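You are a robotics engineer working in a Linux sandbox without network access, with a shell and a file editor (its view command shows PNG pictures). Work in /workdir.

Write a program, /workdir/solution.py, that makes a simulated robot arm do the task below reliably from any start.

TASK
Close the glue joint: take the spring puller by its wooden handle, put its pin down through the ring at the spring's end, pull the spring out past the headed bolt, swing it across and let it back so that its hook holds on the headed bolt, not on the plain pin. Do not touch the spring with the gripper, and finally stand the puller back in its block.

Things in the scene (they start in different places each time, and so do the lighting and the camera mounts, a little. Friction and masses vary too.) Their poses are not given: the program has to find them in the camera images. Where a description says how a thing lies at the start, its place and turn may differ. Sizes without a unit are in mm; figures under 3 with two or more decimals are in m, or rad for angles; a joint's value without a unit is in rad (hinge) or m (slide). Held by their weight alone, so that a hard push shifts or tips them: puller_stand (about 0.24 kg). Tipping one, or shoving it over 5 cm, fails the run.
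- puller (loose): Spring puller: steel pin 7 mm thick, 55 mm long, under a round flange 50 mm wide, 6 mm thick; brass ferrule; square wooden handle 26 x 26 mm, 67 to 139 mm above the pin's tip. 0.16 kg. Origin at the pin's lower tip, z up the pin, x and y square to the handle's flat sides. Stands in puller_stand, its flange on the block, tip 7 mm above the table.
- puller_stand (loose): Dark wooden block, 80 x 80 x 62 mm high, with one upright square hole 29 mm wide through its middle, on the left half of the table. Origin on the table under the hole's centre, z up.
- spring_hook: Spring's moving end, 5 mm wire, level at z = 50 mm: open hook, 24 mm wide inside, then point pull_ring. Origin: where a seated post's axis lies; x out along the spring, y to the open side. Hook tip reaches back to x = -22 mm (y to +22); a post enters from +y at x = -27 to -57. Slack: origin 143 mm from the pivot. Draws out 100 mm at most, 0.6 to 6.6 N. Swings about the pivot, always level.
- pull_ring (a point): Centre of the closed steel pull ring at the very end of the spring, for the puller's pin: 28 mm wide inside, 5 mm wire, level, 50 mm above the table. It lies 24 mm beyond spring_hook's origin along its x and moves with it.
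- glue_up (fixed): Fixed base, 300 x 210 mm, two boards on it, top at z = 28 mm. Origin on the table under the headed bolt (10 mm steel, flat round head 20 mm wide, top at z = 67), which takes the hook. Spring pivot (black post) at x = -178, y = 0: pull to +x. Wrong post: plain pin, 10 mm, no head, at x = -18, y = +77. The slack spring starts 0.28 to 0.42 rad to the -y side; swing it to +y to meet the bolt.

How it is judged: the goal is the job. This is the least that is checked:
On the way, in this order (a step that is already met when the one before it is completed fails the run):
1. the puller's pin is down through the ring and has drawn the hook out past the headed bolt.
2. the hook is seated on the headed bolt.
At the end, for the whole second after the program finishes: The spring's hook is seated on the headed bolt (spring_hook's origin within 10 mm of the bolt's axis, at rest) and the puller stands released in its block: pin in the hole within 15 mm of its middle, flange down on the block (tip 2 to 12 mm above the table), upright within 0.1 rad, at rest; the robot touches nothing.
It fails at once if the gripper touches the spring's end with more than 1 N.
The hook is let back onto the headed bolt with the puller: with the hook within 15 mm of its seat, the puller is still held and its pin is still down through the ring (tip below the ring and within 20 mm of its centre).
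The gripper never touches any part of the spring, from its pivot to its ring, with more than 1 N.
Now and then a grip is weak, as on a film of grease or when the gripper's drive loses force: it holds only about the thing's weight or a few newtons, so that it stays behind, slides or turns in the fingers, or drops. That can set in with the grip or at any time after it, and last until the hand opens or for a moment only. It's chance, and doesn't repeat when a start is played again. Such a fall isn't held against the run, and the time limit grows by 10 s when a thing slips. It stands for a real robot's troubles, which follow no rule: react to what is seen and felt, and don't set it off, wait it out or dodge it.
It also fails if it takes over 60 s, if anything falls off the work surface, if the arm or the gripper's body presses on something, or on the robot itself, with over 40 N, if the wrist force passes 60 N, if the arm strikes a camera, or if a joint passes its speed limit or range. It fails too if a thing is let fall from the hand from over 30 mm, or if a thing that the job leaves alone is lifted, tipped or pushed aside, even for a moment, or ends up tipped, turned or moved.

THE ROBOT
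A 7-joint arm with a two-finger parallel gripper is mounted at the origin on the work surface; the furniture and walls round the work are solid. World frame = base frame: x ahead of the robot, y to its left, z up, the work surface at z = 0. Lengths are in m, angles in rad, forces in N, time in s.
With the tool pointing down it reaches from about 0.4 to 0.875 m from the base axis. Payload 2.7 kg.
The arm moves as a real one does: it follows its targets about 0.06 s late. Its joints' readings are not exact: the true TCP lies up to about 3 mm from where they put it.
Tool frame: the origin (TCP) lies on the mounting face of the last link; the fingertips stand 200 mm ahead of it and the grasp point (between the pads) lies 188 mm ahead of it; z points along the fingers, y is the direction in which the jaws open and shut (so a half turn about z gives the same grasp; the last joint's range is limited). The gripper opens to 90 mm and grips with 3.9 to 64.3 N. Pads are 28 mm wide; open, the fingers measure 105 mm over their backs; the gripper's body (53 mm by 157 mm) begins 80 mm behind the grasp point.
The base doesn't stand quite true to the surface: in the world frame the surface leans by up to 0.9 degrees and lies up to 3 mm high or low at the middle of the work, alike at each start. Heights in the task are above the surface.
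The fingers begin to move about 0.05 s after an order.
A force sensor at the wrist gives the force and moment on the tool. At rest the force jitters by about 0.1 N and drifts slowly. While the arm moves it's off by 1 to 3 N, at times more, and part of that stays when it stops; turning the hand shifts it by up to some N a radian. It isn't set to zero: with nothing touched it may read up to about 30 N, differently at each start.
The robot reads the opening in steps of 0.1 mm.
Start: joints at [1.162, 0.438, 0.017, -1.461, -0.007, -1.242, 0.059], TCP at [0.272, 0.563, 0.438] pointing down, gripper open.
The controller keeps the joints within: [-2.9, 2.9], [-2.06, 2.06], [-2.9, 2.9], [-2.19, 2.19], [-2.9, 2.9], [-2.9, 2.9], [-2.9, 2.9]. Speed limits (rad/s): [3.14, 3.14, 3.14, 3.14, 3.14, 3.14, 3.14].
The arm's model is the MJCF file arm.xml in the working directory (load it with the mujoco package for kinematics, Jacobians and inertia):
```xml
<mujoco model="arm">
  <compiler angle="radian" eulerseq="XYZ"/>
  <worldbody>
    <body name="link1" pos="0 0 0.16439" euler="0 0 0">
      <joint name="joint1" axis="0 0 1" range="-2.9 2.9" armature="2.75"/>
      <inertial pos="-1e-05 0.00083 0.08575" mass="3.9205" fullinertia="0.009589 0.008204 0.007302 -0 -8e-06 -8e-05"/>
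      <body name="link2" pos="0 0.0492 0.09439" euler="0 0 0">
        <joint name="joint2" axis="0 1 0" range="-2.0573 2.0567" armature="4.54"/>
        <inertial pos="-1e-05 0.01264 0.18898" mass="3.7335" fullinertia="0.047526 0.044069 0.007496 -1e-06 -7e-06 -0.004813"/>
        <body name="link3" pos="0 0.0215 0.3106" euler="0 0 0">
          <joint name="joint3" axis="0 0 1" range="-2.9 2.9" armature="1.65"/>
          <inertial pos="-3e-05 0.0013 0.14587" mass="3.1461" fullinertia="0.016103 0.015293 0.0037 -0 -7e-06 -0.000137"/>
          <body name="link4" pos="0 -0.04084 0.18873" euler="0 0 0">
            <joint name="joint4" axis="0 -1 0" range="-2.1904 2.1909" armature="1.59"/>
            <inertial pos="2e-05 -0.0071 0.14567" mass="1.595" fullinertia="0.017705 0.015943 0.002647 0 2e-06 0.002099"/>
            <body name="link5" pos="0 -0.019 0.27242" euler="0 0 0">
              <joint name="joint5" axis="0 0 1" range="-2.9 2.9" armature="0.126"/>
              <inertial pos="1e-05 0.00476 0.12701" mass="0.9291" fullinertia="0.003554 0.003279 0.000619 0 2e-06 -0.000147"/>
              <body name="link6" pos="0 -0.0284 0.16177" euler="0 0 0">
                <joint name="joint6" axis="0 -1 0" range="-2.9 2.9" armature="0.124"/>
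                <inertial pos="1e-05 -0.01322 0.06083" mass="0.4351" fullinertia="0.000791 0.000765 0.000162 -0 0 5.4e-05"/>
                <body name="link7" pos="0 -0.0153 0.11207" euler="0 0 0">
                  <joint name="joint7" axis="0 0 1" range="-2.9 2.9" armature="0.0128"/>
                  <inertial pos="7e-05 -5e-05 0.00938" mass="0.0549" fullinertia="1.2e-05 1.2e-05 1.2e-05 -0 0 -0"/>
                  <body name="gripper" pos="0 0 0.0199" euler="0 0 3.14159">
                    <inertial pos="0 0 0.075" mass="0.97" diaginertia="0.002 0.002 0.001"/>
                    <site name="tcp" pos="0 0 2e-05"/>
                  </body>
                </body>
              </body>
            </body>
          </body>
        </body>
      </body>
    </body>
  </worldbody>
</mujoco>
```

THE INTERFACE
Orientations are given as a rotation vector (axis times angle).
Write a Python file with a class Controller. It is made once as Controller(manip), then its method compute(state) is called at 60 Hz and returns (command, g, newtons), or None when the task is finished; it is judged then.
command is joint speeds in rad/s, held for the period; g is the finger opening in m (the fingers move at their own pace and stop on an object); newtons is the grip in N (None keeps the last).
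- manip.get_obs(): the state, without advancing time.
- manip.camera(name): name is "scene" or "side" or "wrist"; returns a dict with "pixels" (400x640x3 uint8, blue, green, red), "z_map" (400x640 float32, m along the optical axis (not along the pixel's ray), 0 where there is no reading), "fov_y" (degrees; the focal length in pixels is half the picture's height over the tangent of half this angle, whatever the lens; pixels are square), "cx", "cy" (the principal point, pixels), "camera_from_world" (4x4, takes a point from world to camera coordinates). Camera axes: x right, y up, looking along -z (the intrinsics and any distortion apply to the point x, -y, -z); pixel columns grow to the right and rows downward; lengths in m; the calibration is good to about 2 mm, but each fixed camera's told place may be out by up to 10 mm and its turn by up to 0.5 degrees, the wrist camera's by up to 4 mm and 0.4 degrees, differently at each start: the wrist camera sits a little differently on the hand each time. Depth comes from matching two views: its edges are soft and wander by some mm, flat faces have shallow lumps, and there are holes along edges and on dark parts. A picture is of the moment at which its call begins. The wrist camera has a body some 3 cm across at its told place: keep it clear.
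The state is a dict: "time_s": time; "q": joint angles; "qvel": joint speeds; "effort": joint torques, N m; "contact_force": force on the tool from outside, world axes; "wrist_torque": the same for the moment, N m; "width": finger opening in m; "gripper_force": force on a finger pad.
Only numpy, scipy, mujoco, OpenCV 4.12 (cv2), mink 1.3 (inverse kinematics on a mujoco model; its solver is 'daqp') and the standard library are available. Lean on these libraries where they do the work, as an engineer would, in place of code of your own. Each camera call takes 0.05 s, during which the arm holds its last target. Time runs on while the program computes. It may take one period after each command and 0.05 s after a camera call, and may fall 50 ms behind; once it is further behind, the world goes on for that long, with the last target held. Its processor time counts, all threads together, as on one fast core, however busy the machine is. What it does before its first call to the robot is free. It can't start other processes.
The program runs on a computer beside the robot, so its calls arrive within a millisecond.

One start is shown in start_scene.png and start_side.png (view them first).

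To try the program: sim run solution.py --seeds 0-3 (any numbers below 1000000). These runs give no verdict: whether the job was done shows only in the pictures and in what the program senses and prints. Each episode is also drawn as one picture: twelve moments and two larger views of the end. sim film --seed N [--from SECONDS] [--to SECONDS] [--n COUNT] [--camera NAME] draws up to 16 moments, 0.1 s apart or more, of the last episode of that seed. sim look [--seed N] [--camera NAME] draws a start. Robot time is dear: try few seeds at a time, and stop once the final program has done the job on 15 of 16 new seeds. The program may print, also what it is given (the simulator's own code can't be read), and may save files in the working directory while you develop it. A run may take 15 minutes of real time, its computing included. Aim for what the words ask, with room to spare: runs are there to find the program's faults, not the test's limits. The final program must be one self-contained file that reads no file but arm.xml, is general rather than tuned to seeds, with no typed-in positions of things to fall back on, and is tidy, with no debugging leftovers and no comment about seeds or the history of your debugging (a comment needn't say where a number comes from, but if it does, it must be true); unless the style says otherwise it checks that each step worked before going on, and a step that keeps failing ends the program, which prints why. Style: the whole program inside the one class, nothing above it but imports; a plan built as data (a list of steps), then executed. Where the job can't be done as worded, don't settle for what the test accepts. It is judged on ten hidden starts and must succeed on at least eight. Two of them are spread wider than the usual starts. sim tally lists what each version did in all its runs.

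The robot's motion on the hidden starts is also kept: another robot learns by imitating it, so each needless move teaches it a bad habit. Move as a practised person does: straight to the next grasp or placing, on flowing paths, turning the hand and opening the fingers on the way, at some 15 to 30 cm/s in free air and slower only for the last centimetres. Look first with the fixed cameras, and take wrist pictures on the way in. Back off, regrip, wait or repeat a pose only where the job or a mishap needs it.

View /workdir/start_scene.png

View /workdir/start_side.png

```bash
cd /workdir; ls -la; sim --help; sim run --help; sim look --help; sim film --help; nproc; python -V; python -c "import matplotlib; print(1)"
```

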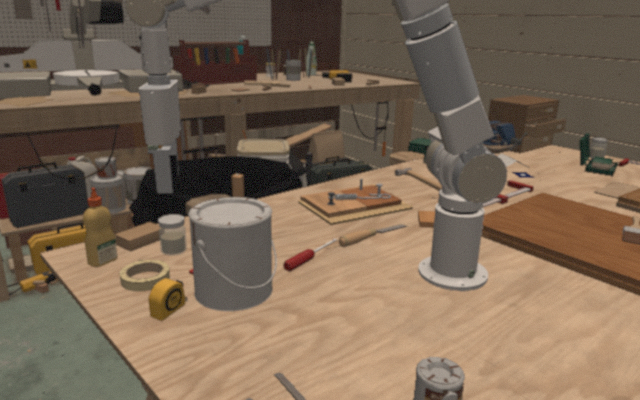

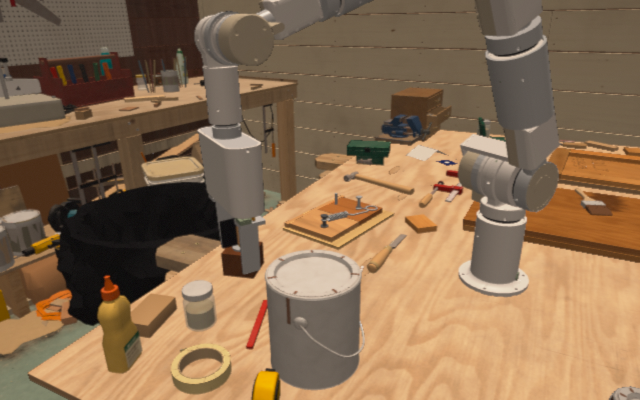

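```text
total 768
drwxr-xr-x  3 agent agent   4096 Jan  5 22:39 .
drwxr-xr-x 23 root  root    4096 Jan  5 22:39 ..
-rw-r--r--  1 agent agent   2393 Jan  1  1970 arm.xml
drwxr-xr-x  2 agent agent   4096 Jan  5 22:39 pics
-rw-r--r--  1 agent agent 426013 Jan  1  1970 start_scene.png
-rw-r--r--  1 agent agent 338611 Jan  1  1970 start_side.png
usage: sim [-h] {run,look,film,tally} ...

positional arguments:
  {run,look,film,tally}

options:
  -h, --help            show this help message and exit
usage: sim run [-h] [--seeds SEEDS] [--film] program

positional arguments:
  program

options:
  -h, --help     show this help message and exit
  --seeds SEEDS
  --film
usage: sim look [-h] [--seed SEED] [--camera CAMERA]

options:
  -h, --help       show this help message and exit
  --seed SEED
  --camera CAMERA
usage: sim film [-h] [--seed SEED] [--from START] [--to STOP] [--n N]
                [--camera CAMERA]

options:
  -h, --help       show this help message and exit
  --seed SEED
  --from START
  --to STOP
  --n N
  --camera CAMERA
4
Python 3.13.15
Traceback (most recent call last):
  File "<string>", line 1, in <module>
    import matplotlib; print(1)
    ^^^^^^^^^^^^^^^^^
ModuleNotFoundError: No module named 'matplotlib'
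```

```bash
cd /workdir; mkdir -p data; cat > cap.py <<'E'
import numpy as np, pickle, os, time
class Controller:
    def __init__(s, m): s.m=m
    def compute(s, st):
        d={n:s.m.camera(n) for n in ("scene","side","wrist")}
        d['st']=st
        k=len(os.listdir('data'))
        fn='data/start_%d.pkl'%(abs(int(d['scene']['camera_from_world'][0][3]*1e6)))
        pickle.dump(d,open(fn,'wb'))
        np.set_printoptions(precision=4,suppress=True)
        print(fn,st)
        for n in ("scene","side","wrist"):
            print(n,{k:v for k,v in d[n].items() if k not in('pixels','z_map','camera_from_world')}); print(np.linalg.inv(d[n]['camera_from_world']))
        return None
E
sim run cap.py --seeds 0-5; ls data pics
```

```text
seed 0: ran (1.45 s)
  peaks (forces smoothed over 0.04 s; joint_speed as a share of its limit): {'wrist_N': 0.02, 'joint_speed': 0.0}
  printed:
    data/start_283107.pkl {'time_s': 0.0, 'q': array([ 1.1621,  0.4392,  0.0166, -1.4622, -0.0073, -1.2419,  0.0585]), 'qvel': array([-0.0007, -0.0002, -0.0003, -0.0009,  0.0002,  0.0018,  0.0004]), 'effort': array([ -0.2683, -36.5628,  -1.1433,  11.4241,  -0.5557,  -0.0048,
             0.0113]), 'contact_force': array([ 2.6756,  4.9357, -8.254 ]), 'wrist_torque': array([ 0.1122, -0.153 , -0.057 ]), 'gripper_force': 0.0, 'width': 0.089655}
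    scene {'fov_y': 43.30952686004053, 'cx': 326.28675385951163, 'cy': 197.36656445174546}
    [[-0.5888  0.2621 -0.7646 -0.7016]
     [-0.8079 -0.2199  0.5467  0.8442]
     [-0.0248  0.9397  0.3412  0.5684]
     [ 0.      0.      0.      1.    ]]
    side {'fov_y': 47.15692414055151, 'cx': 317.1540792186119, 'cy': 207.3476559877704}
    [[-0.8264  0.2257 -0.5158 -0.2123]
     [-0.563  -0.3437  0.7516  1.0258]
     [-0.0076  0.9115  0.4111  0.6   ]
     [ 0.      0.      0.      1.    ]]
    wrist {'fov_y': 65.57667560286947, 'cx': 316.20016016240817, 'cy': 192.4863476839871}
    [[ 0.9009  0.4174  0.1187  0.3186]
     [-0.434   0.8665  0.2467  0.6291]
     [ 0.0001 -0.2738  0.9618  0.4177]
     [ 0.      0.      0.      1.    ]]
seed 1: ran (1.45 s)
  peaks (forces smoothed over 0.04 s; joint_speed as a share of its limit): {'wrist_N': 0.02, 'joint_speed': 0.0}
  printed:
    data/start_329356.pkl {'time_s': 0.0, 'q': array([ 1.1621,  0.4393,  0.0166, -1.4623, -0.0073, -1.2418,  0.0585]), 'qvel': array([-0.0006,  0.0001,  0.001 , -0.0003,  0.0003,  0.0013,  0.0006]), 'effort': array([ -0.2667, -36.5506,  -1.1374,  11.4387,  -0.5448,  -0.0001,
             0.0111]), 'contact_force': array([ 0.6778, -4.8528, -2.1324]), 'wrist_torque': array([-0.0476,  0.0124, -0.0606]), 'gripper_force': 0.0, 'width': 0.089655}
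    scene {'fov_y': 43.30952686004053, 'cx': 326.28675385951163, 'cy': 197.36656445174546}
    [[-0.5646  0.2777 -0.7772 -0.6837]
     [-0.8253 -0.195   0.5299  0.8638]
     [-0.0044  0.9407  0.3393  0.5672]
     [ 0.      0.      0.      1.    ]]
    side {'fov_y': 47.15692414055151, 'cx': 317.1540792186119, 'cy': 207.3476559877704}
    [[-0.8368  0.2348 -0.4946 -0.1944]
     [-0.5475 -0.3586  0.756   1.0303]
     [ 0.0001  0.9035  0.4286  0.6235]
     [ 0.      0.      0.      1.    ]]
    wrist {'fov_y': 65.57667560286947, 'cx': 316.20016016240817, 'cy': 192.4863476839871}
    [[ 0.9009  0.4174  0.1187  0.3186]
     [-0.434   0.8665  0.2467  0.6291]
     [ 0.0001 -0.2738  0.9618  0.4177]
     [ 0.      0.      0.      1.    ]]
seed 2: ran (1.45 s)
  peaks (forces smoothed over 0.04 s; joint_speed as a share of its limit): {'wrist_N': 0.02, 'joint_speed': 0.0}
  printed:
    data/start_290737.pkl {'time_s': 0.0, 'q': array([ 1.1622,  0.4393,  0.0166, -1.4622, -0.0073, -1.2418,  0.0585]), 'qvel': array([ 0.0004,  0.0004,  0.0007, -0.0014,  0.0002,  0.0009,  0.0004]), 'effort': array([ -0.2685, -36.5618,  -1.1557,  11.424 ,  -0.5523,  -0.004 ,
            -0.002 ]), 'contact_force': array([-0.2019, -1.7279, -7.1226]), 'wrist_torque': array([ 0.0721,  0.0961, -0.0267]), 'gripper_force': 0.0, 'width': 0.089655}
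    scene {'fov_y': 43.30952686004053, 'cx': 326.28675385951163, 'cy': 197.36656445174546}
    [[-0.5708  0.2838 -0.7705 -0.7075]
     [-0.8211 -0.1954  0.5363  0.8472]
     [ 0.0017  0.9388  0.3445  0.5731]
     [ 0.      0.      0.      1.    ]]
    side {'fov_y': 47.15692414055151, 'cx': 317.1540792186119, 'cy': 207.3476559877704}
    [[-0.8213  0.2228 -0.5252 -0.1883]
     [-0.5701 -0.3552  0.7408  1.0277]
     [-0.0215  0.9079  0.4187  0.6192]
     [ 0.      0.      0.      1.    ]]
    wrist {'fov_y': 65.57667560286947, 'cx': 316.20016016240817, 'cy': 192.4863476839871}
    [[ 0.9009  0.4174  0.1187  0.3186]
     [-0.434   0.8665  0.2467  0.6291]
     [ 0.0001 -0.2738  0.9618  0.4177]
     [ 0.      0.      0.      1.    ]]
seed 3: ran (1.45 s)
  peaks (forces smoothed over 0.04 s; joint_speed as a share of its limit): {'wrist_N': 0.02, 'joint_speed': 0.0}
  printed:
    data/start_310031.pkl {'time_s': 0.0, 'q': array([ 1.1621,  0.4393,  0.0166, -1.4623, -0.0072, -1.2418,  0.0585]), 'qvel': array([ 0.0001,  0.0005,  0.0001, -0.0012, -0.0002,  0.0004,  0.0003]), 'effort': array([ -0.2561, -36.5566,  -1.1493,  11.4128,  -0.5527,   0.0031,
             0.0136]), 'contact_force': array([2.3745, 0.0927, 0.4214]), 'wrist_torque': array([ 0.0016, -0.0358, -0.02  ]), 'gripper_force': 0.0, 'width': 0.089655}
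    scene {'fov_y': 43.30952686004053, 'cx': 326.28675385951163, 'cy': 197.36656445174546}
    [[-0.5574  0.291  -0.7776 -0.6966]
     [-0.8298 -0.1658  0.5328  0.8597]
     [ 0.0261  0.9422  0.3339  0.5776]
     [ 0.      0.      0.      1.    ]]
    side {'fov_y': 47.15692414055151, 'cx': 317.1540792186119, 'cy': 207.3476559877704}
    [[-0.8042  0.2743 -0.5273 -0.2127]
     [-0.5934 -0.3204  0.7384  1.0271]
     [ 0.0336  0.9067  0.4205  0.6168]
     [ 0.      0.      0.      1.    ]]
    wrist {'fov_y': 65.57667560286947, 'cx': 316.20016016240817, 'cy': 192.4863476839871}
    [[ 0.9009  0.4174  0.1187  0.3186]
     [-0.434   0.8665  0.2467  0.6291]
     [ 0.0001 -0.2738  0.9618  0.4177]
     [ 0.      0.      0.      1.    ]]
seed 4: ran (1.45 s)
  peaks (forces smoothed over 0.04 s; joint_speed as a share of its limit): {'wrist_N': 0.02, 'joint_speed': 0.0}
  printed:
    data/start_309661.pkl {'time_s': 0.0, 'q': array([ 1.1621,  0.4393,  0.0166, -1.4622, -0.0073, -1.2418,  0.0585]), 'qvel': array([-0.0002, -0.0002, -0.    , -0.0007,  0.0001,  0.0006,  0.0003]), 'effort': array([ -0.2642, -36.5717,  -1.1538,  11.4262,  -0.5582,   0.0121,
            -0.005 ]), 'contact_force': array([-6.0255, -0.5969, -1.7692]), 'wrist_torque': array([ 0.0112,  0.1801, -0.0594]), 'gripper_force': 0.0, 'width': 0.089655}
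    scene {'fov_y': 43.30952686004053, 'cx': 326.28675385951163, 'cy': 197.36656445174546}
    [[-0.5731  0.2947 -0.7647 -0.691 ]
     [-0.8194 -0.1923  0.54    0.8699]
     [ 0.0121  0.936   0.3517  0.5922]
     [ 0.      0.      0.      1.    ]]
    side {'fov_y': 47.15692414055151, 'cx': 317.1540792186119, 'cy': 207.3476559877704}
    [[-0.8136  0.2628 -0.5186 -0.2047]
     [-0.5806 -0.3205  0.7484  1.0302]
     [ 0.0304  0.91    0.4134  0.6248]
     [ 0.      0.      0.      1.    ]]
    wrist {'fov_y': 65.57667560286947, 'cx': 316.20016016240817, 'cy': 192.4863476839871}
    [[ 0.9009  0.4174  0.1187  0.3186]
     [-0.434   0.8665  0.2467  0.6291]
     [ 0.0001 -0.2738  0.9618  0.4177]
     [ 0.      0.      0.      1.    ]]
seed 5: ran (1.45 s)
  peaks (forces smoothed over 0.04 s; joint_speed as a share of its limit): {'wrist_N': 0.02, 'joint_speed': 0.0}
  printed:
    data/start_331877.pkl {'time_s': 0.0, 'q': array([ 1.1621,  0.4392,  0.0166, -1.4623, -0.0073, -1.2418,  0.0584]), 'qvel': array([-0.0004, -0.0005,  0.0005, -0.0009,  0.0001, -0.0001, -0.0001]), 'effort': array([ -0.2591, -36.5747,  -1.1425,  11.4071,  -0.5604,  -0.007 ,
             0.0162]), 'contact_force': array([ 1.0434, -5.774 , -1.1601]), 'wrist_torque': array([-0.3472, -0.1087,  0.2431]), 'gripper_force': 0.0, 'width': 0.089655}
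    scene {'fov_y': 43.30952686004053, 'cx': 326.28675385951163, 'cy': 197.36656445174546}
    [[-0.5656  0.2595 -0.7828 -0.6947]
     [-0.8246 -0.1849  0.5346  0.8748]
     [-0.006   0.9479  0.3186  0.5693]
     [ 0.      0.      0.      1.    ]]
    side {'fov_y': 47.15692414055151, 'cx': 317.1540792186119, 'cy': 207.3476559877704}
    [[-0.8289  0.2277 -0.5109 -0.1848]
     [-0.5591 -0.3641  0.7449  1.0206]
     [-0.0164  0.9031  0.4291  0.6105]
     [ 0.      0.      0.      1.    ]]
    wrist {'fov_y': 65.57667560286947, 'cx': 316.20016016240817, 'cy': 192.4863476839871}
    [[ 0.9009  0.4174  0.1187  0.3186]
     [-0.434   0.8665  0.2467  0.6291]
     [ 0.0001 -0.2738  0.9618  0.4177]
     [ 0.      0.      0.      1.    ]]
6 run
data:
start_283107.pkl
start_290737.pkl
start_309661.pkl
start_310031.pkl
start_329356.pkl
start_331877.pkl

pics:
```

```bash
cd /workdir; i=0; for f in 283107 329356 290737 310031 309661 331877; do mv data/start_$f.pkl data/s$i.pkl; i=$((i+1)); done
cat > u.py <<'E'
import numpy as np, pickle, cv2
np.set_printoptions(precision=4,suppress=True,linewidth=160)
def cloud(c):
    z=c['z_map']; h,w=z.shape; f=h/2/np.tan(np.radians(c['fov_y'])/2)
    u,v=np.meshgrid(np.arange(w),np.arange(h))
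    P=np.stack([(u-c['cx'])/f*z,-(v-c['cy'])/f*z,-z],-1)
    T=np.linalg.inv(c['camera_from_world'])
    return P@T[:3,:3].T+T[:3,3]
def hm(c,lo=-.01,hi=.15):
    P=cloud(c); im=cv2.applyColorMap(np.clip((P[...,2]-lo)/(hi-lo)*255,0,255).astype('u1'),cv2.COLORMAP_TURBO); im[c['z_map']==0]=0; return im
E
cat > v.py <<'E'
from u import *
for n in ('scene','side','wrist'):
    D=[pickle.load(open(f'data/s{i}.pkl','rb'))[n] for i in range(6)]
    cv2.imwrite(f'pics/{n}.png',np.vstack([np.hstack([D[i*3+j]['pixels'] if k==0 else hm(D[i*3+j]) for j in range(3)]) for i in range(2) for k in range(2)]))
E
python v.py
```

View /workdir/pics/scene.png

View /workdir/pics/side.png

View /workdir/pics/wrist.png

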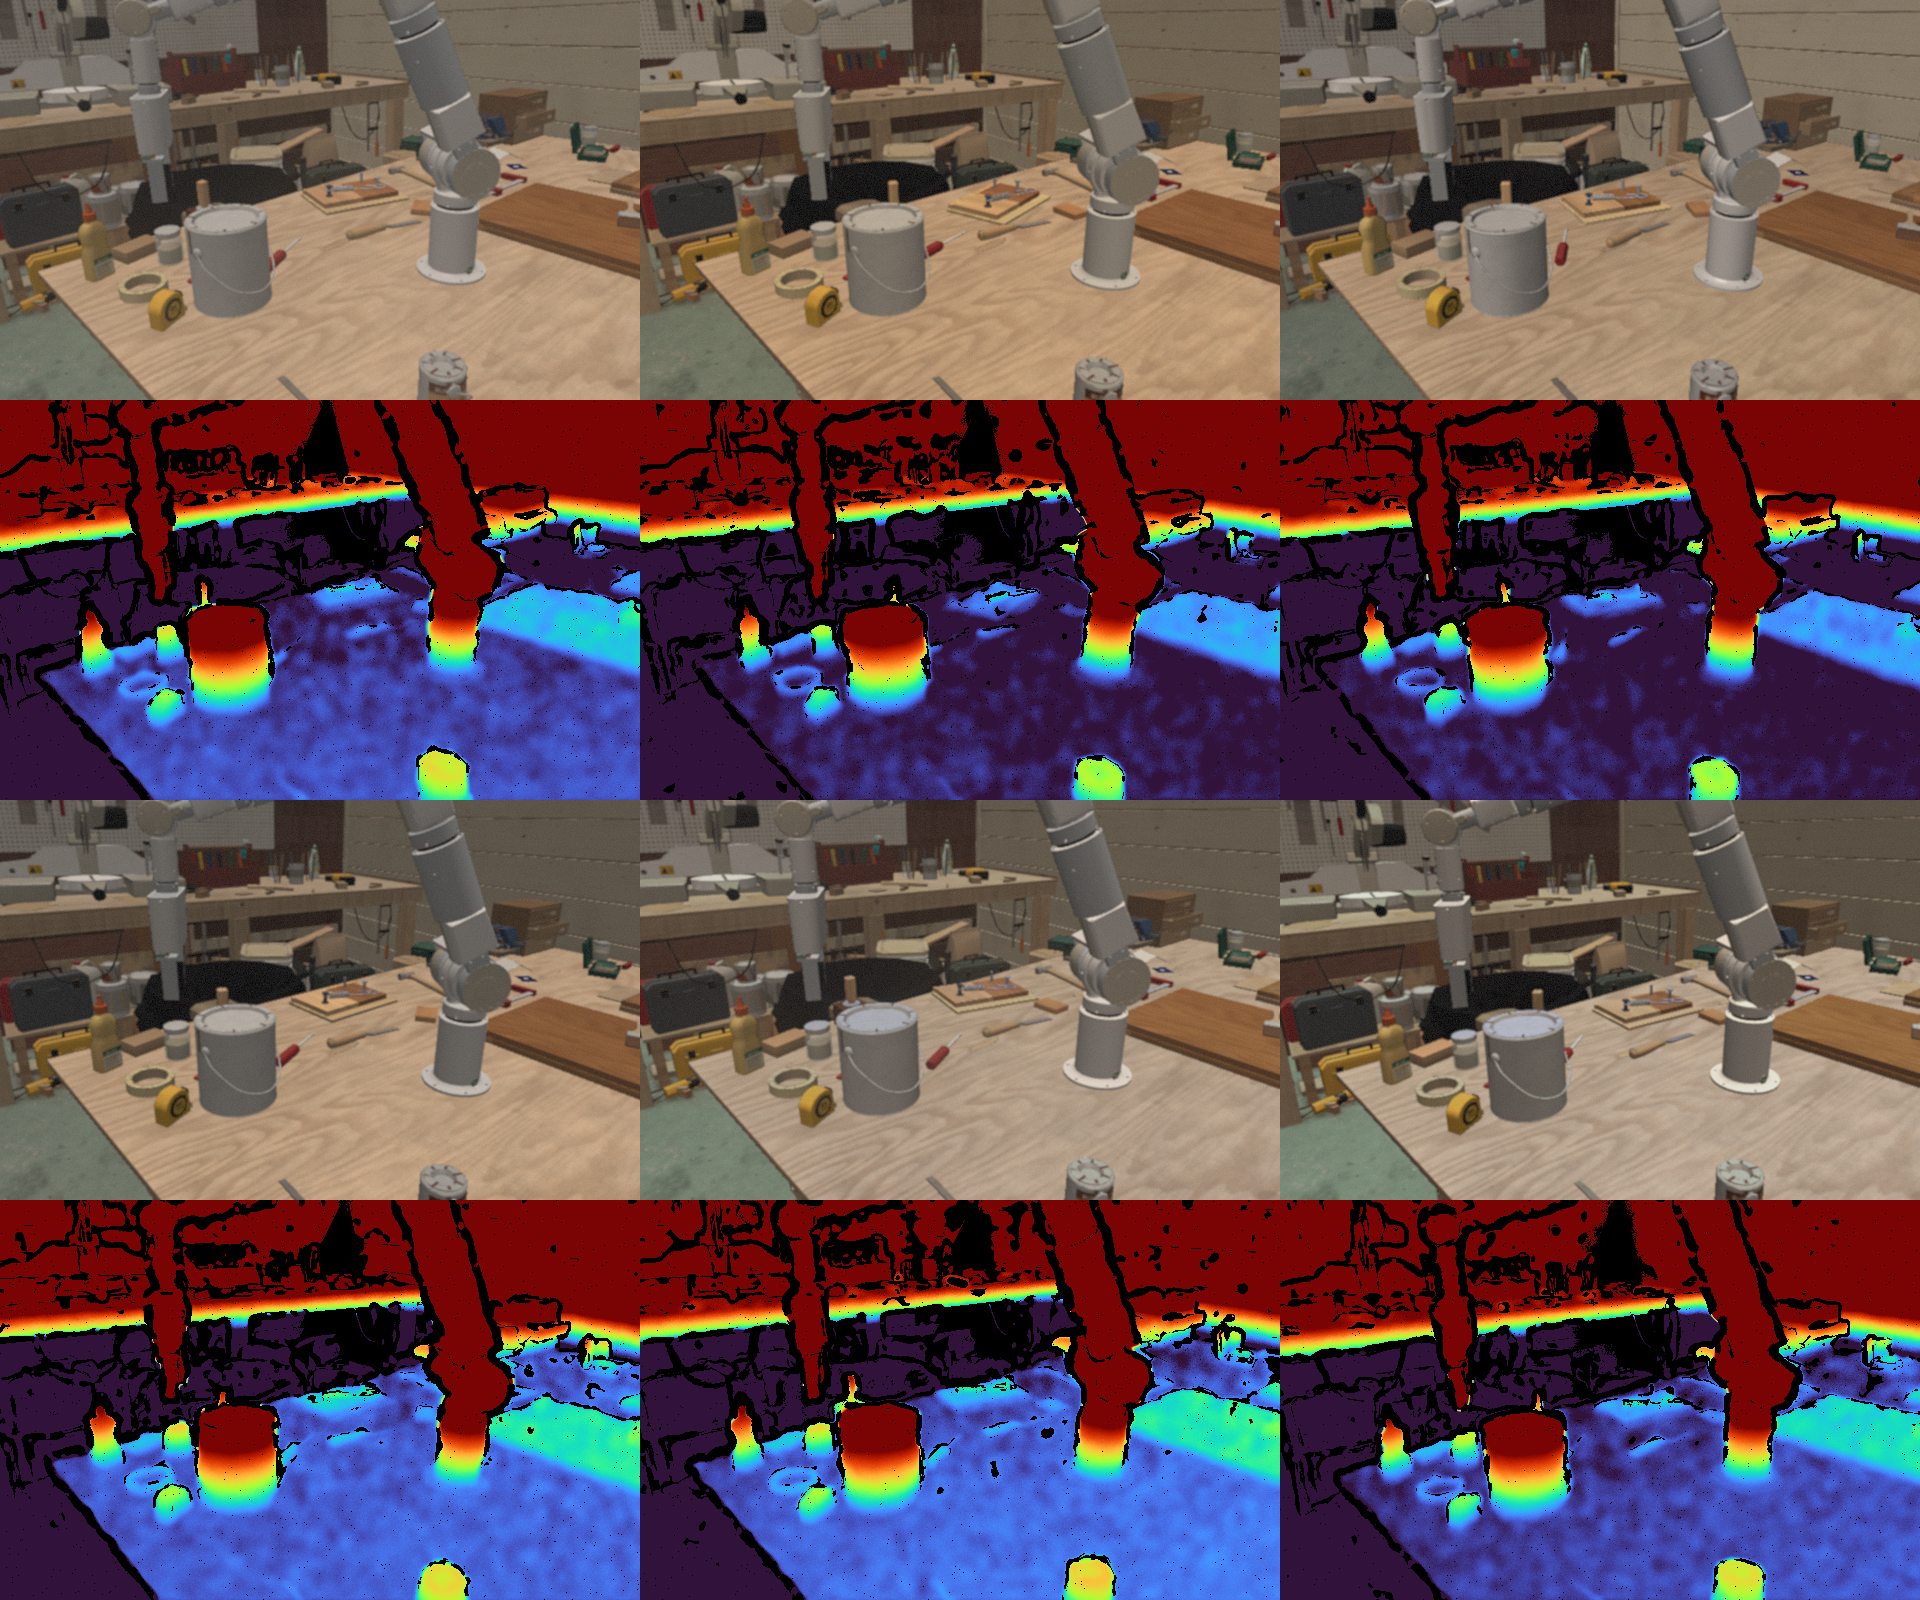

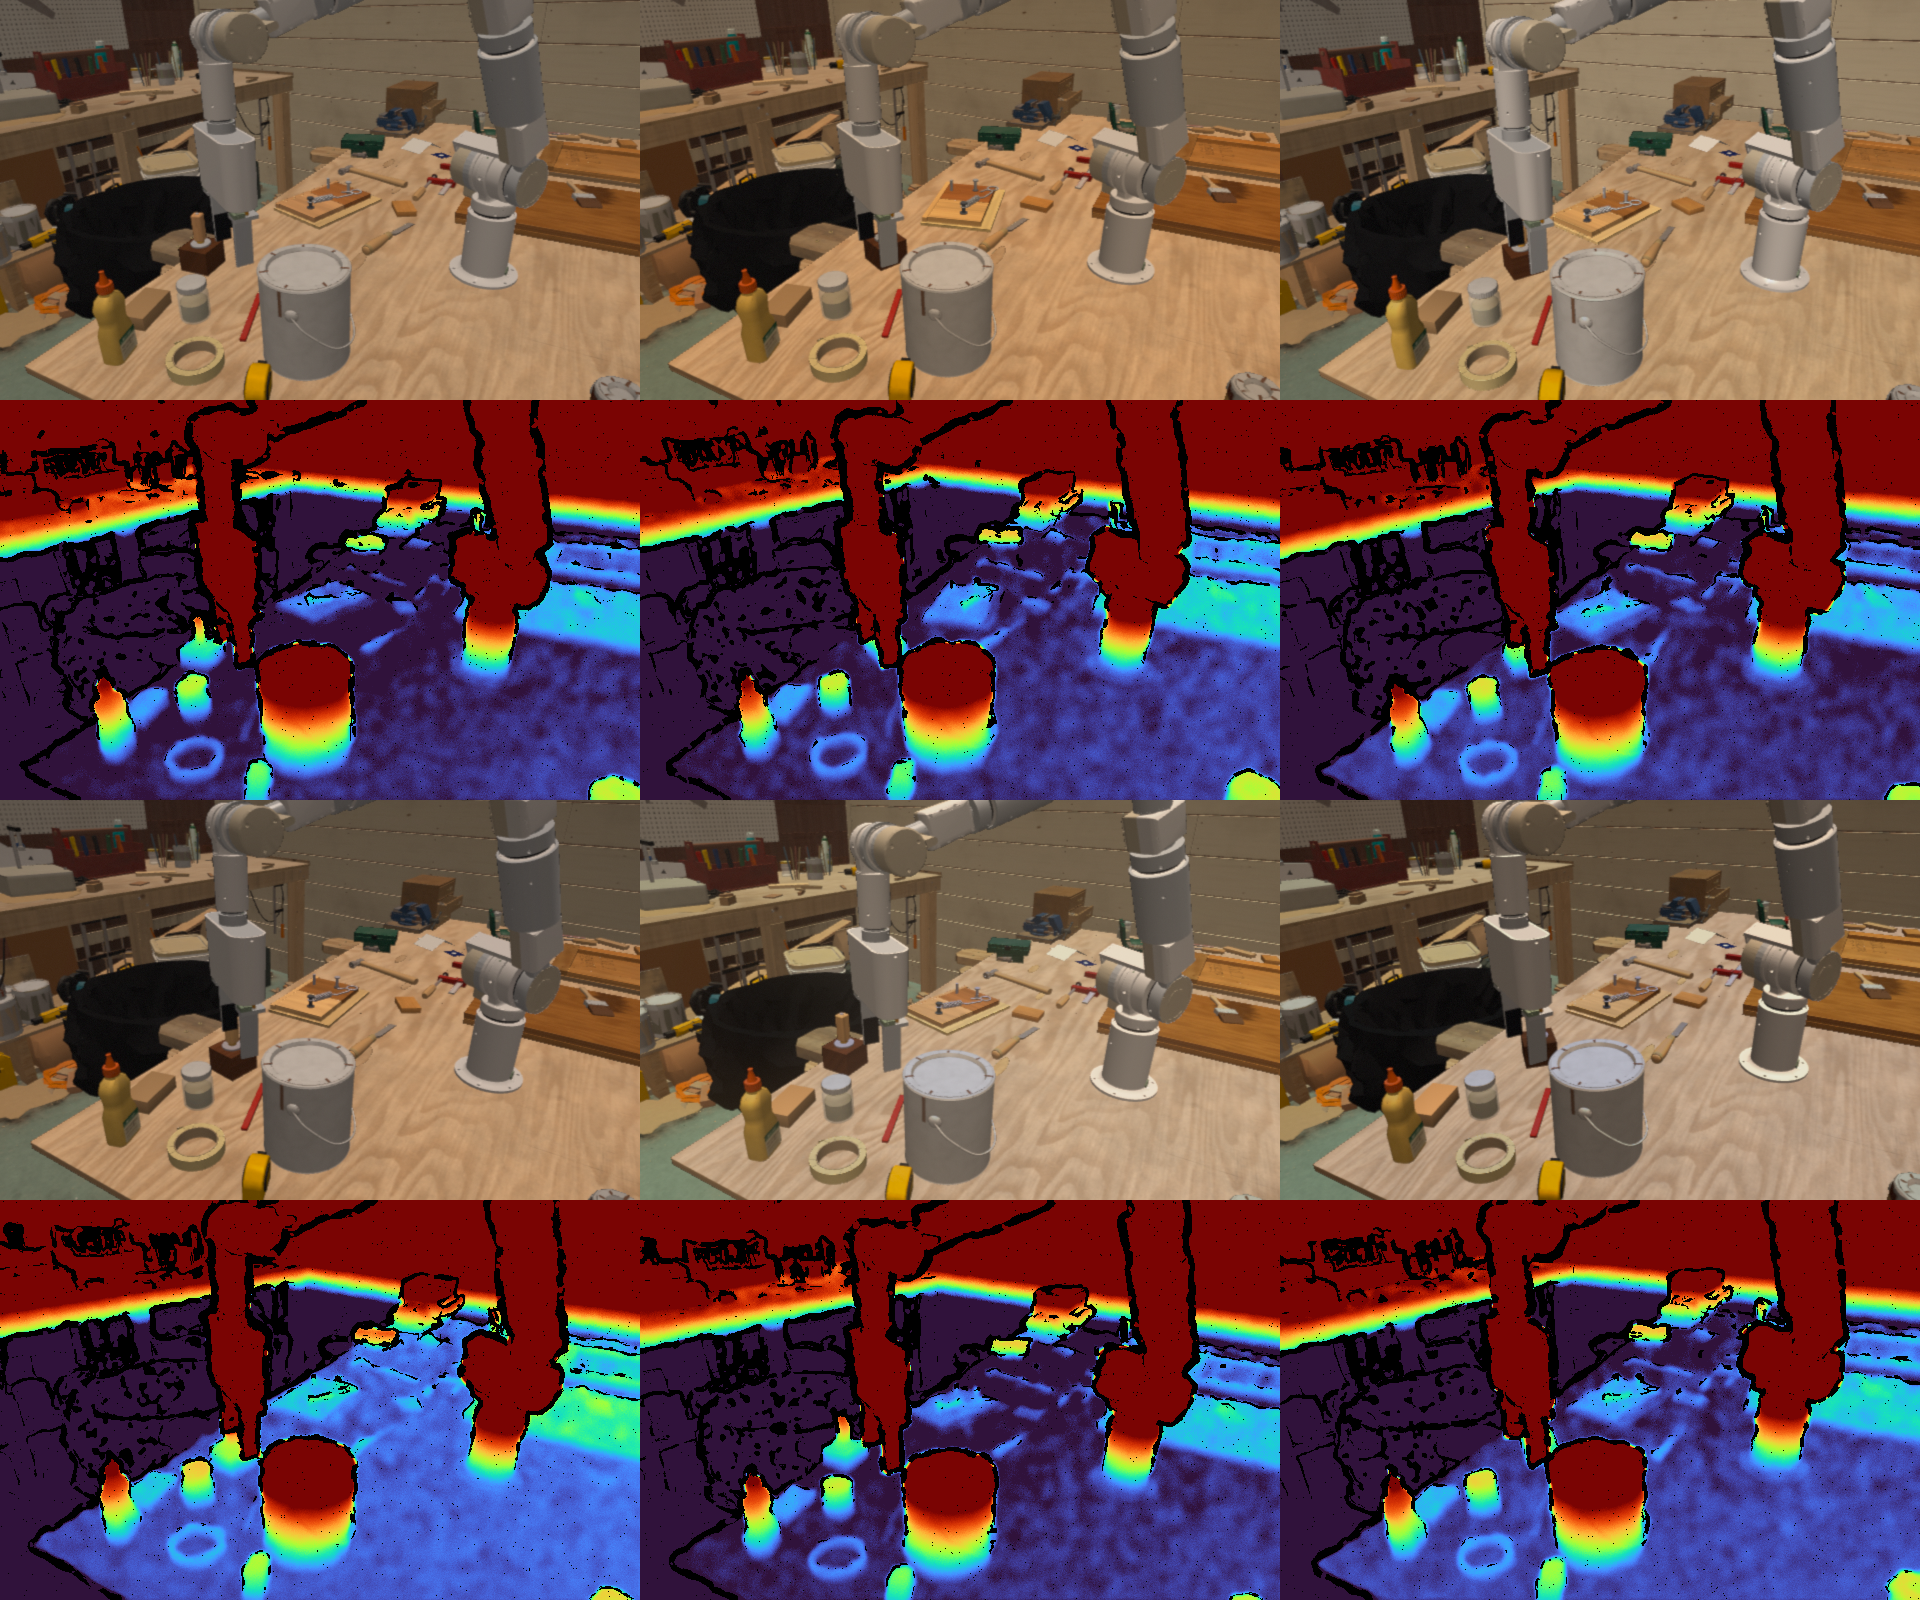

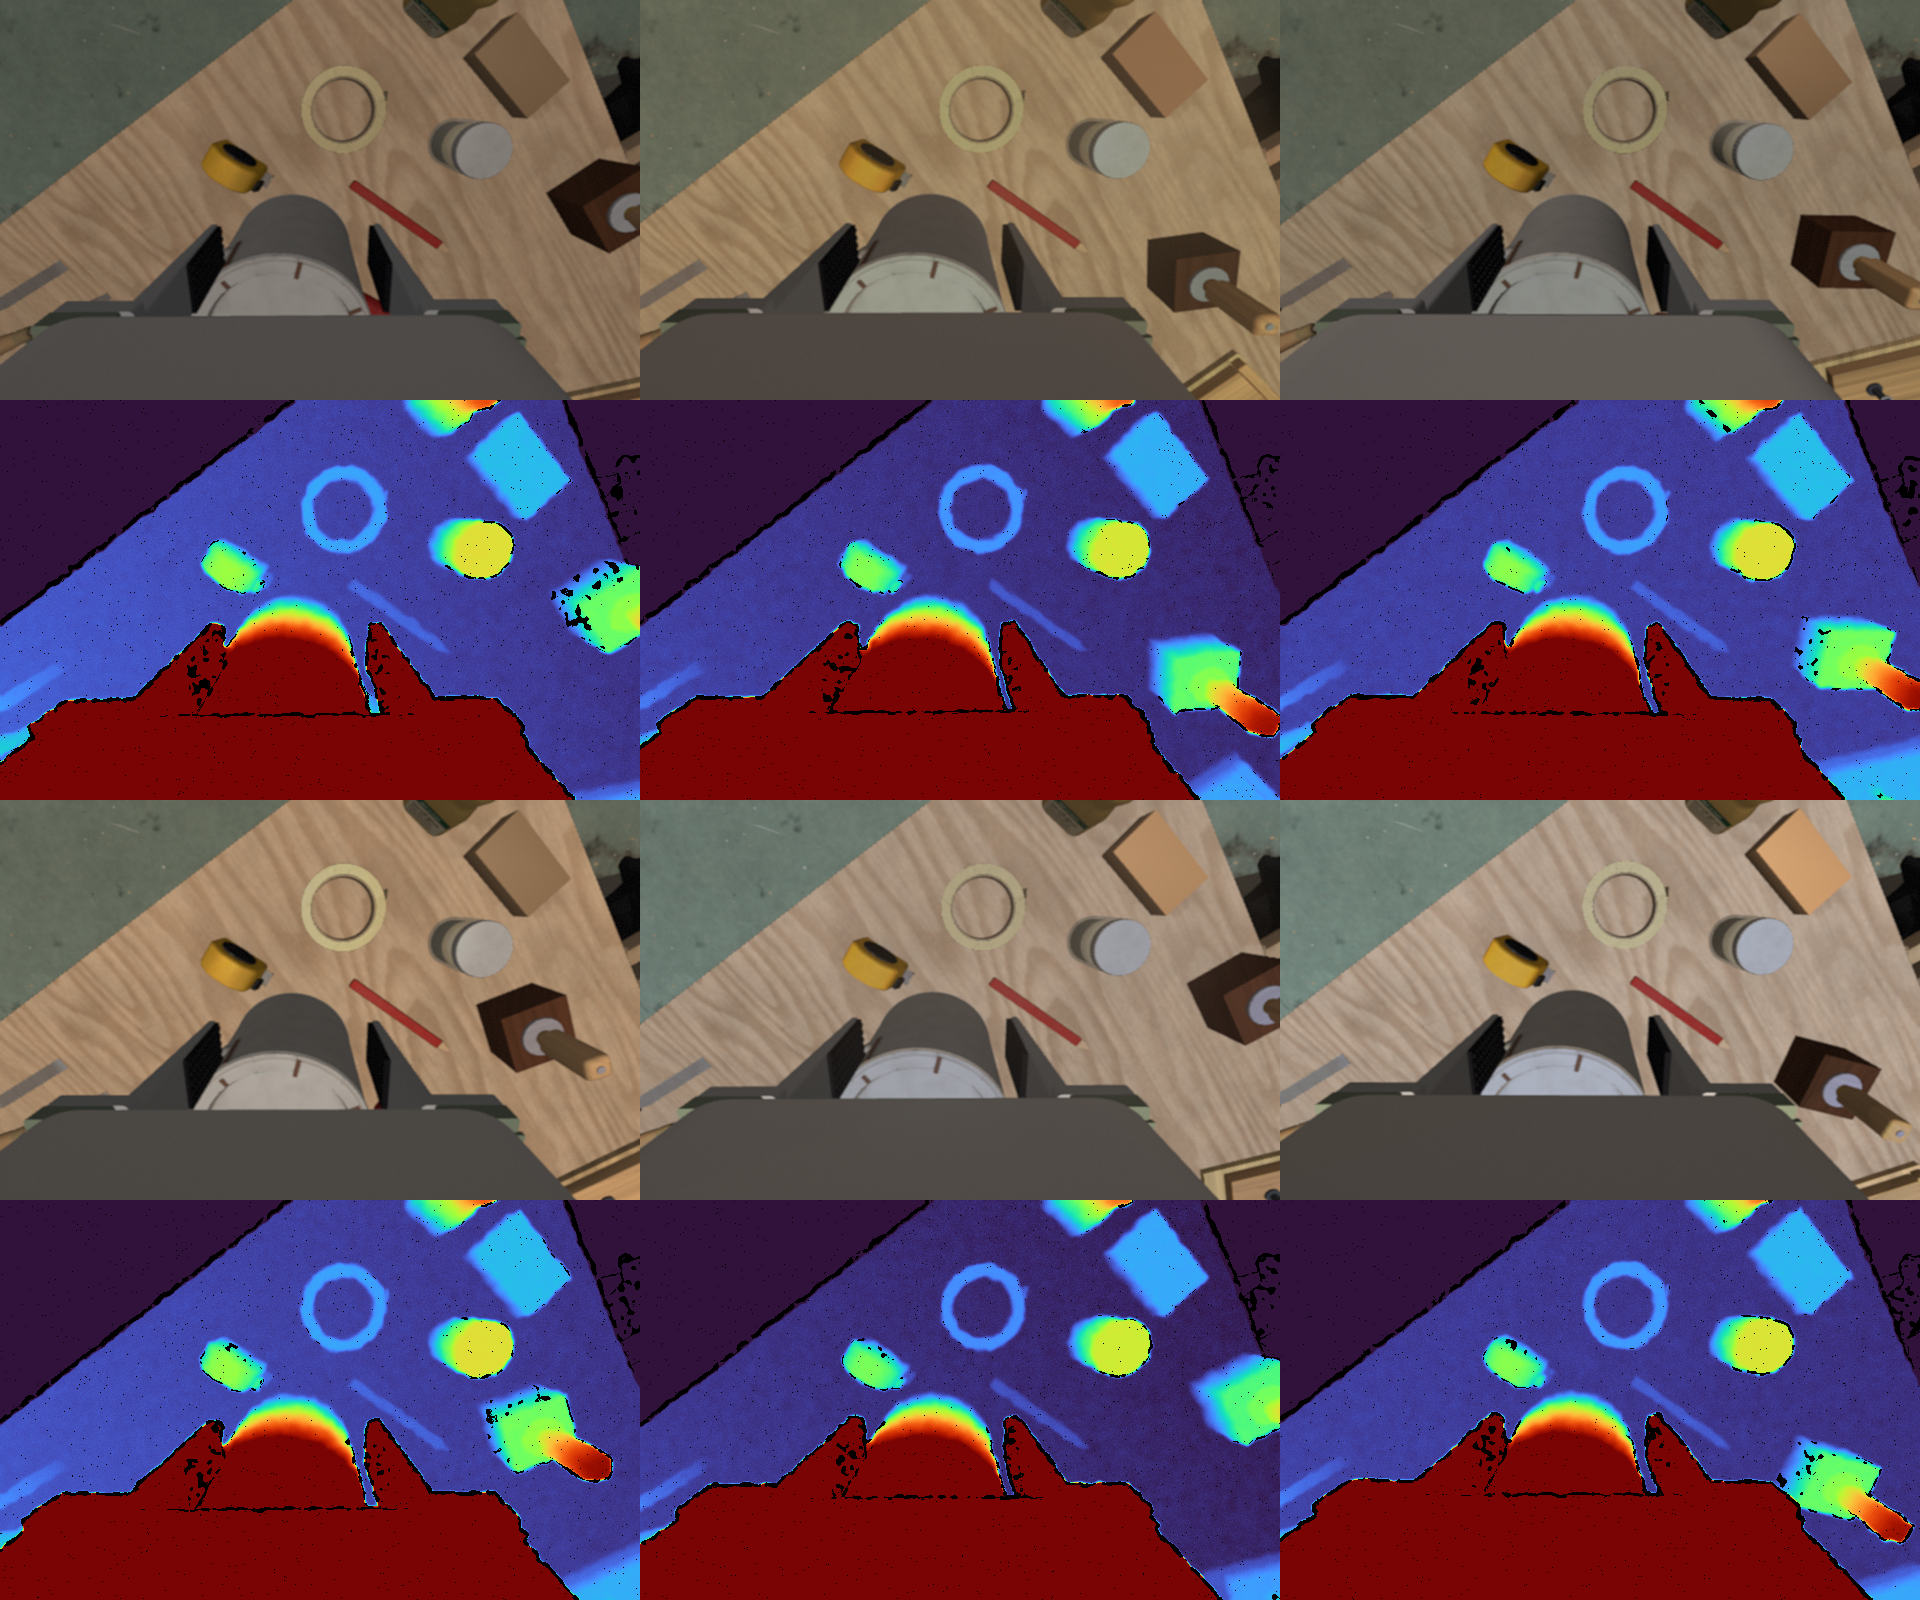

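```bash
cd /workdir; cat > v2.py <<'E'
from u import *
rows=[]
for i in (0,1,5):
    d=pickle.load(open(f'data/s{i}.pkl','rb')); r=[]
    for n in ('scene','side','wrist'):
        c=d[n]; P=cloud(c); m=(c['z_map']>0)&(P[...,2]>-.04)&(P[...,2]<.22); Q=P[m]; C=hm(c)[m]
        o=np.argsort(Q[:,2]); Q=Q[o]; C=C[o]
        im=np.zeros((500,700,3),'u1'); u=((.8-Q[:,1])/.002).astype(int); v=((1-Q[:,0])/.002).astype(int)
        k=(u>=0)&(u<699)&(v>=0)&(v<499)
        for a in (0,1):
            for b in (0,1): im[v[k]+a,u[k]+b]=C[k]
        im[::50]=90; im[:,::50]=90; im[:,400]=255
        r.append(im)
    rows.append(np.hstack(r))
cv2.imwrite('pics/top.png',np.vstack(rows))
D=[pickle.load(open(f'data/s{i}.pkl','rb')) for i in range(6)]
cv2.imwrite('pics/z.png',np.vstack([np.hstack([cv2.resize(D[i*3+j]['side']['pixels'][160:250,255:395],None,fx=4.5,fy=4.5,interpolation=cv2.INTER_CUBIC) for j in range(3)]) for i in range(2)]))
import mujoco
m=mujoco.MjModel.from_xml_path('arm.xml'); dd=mujoco.MjData(m); dd.qpos[:]=D[0]['st']['q']; mujoco.mj_forward(m,dd)
T=np.eye(4); T[:3,:3]=dd.site_xmat[0].reshape(3,3); T[:3,3]=dd.site_xpos[0]; print(T); print(np.linalg.inv(T)@np.linalg.inv(D[0]['wrist']['camera_from_world']))
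P=cloud(D[0]['wrist']); print(P[290,280])
E
python v2.py
```

View /workdir/pics/top.png

View /workdir/pics/z.png

```text
[[ 0.4348  0.9005 -0.0008  0.2717]
 [ 0.9005 -0.4348 -0.0015  0.5628]
 [-0.0017 -0.0001 -1.      0.4373]
 [ 0.      0.      0.      1.    ]]
[[ 0.0009  0.9623  0.2721  0.0802]
 [ 1.     -0.0009 -0.0004  0.0134]
 [-0.0002  0.2721 -0.9623  0.0195]
 [ 0.      0.      0.      1.    ]]
[0.223  0.503  0.1817]
```

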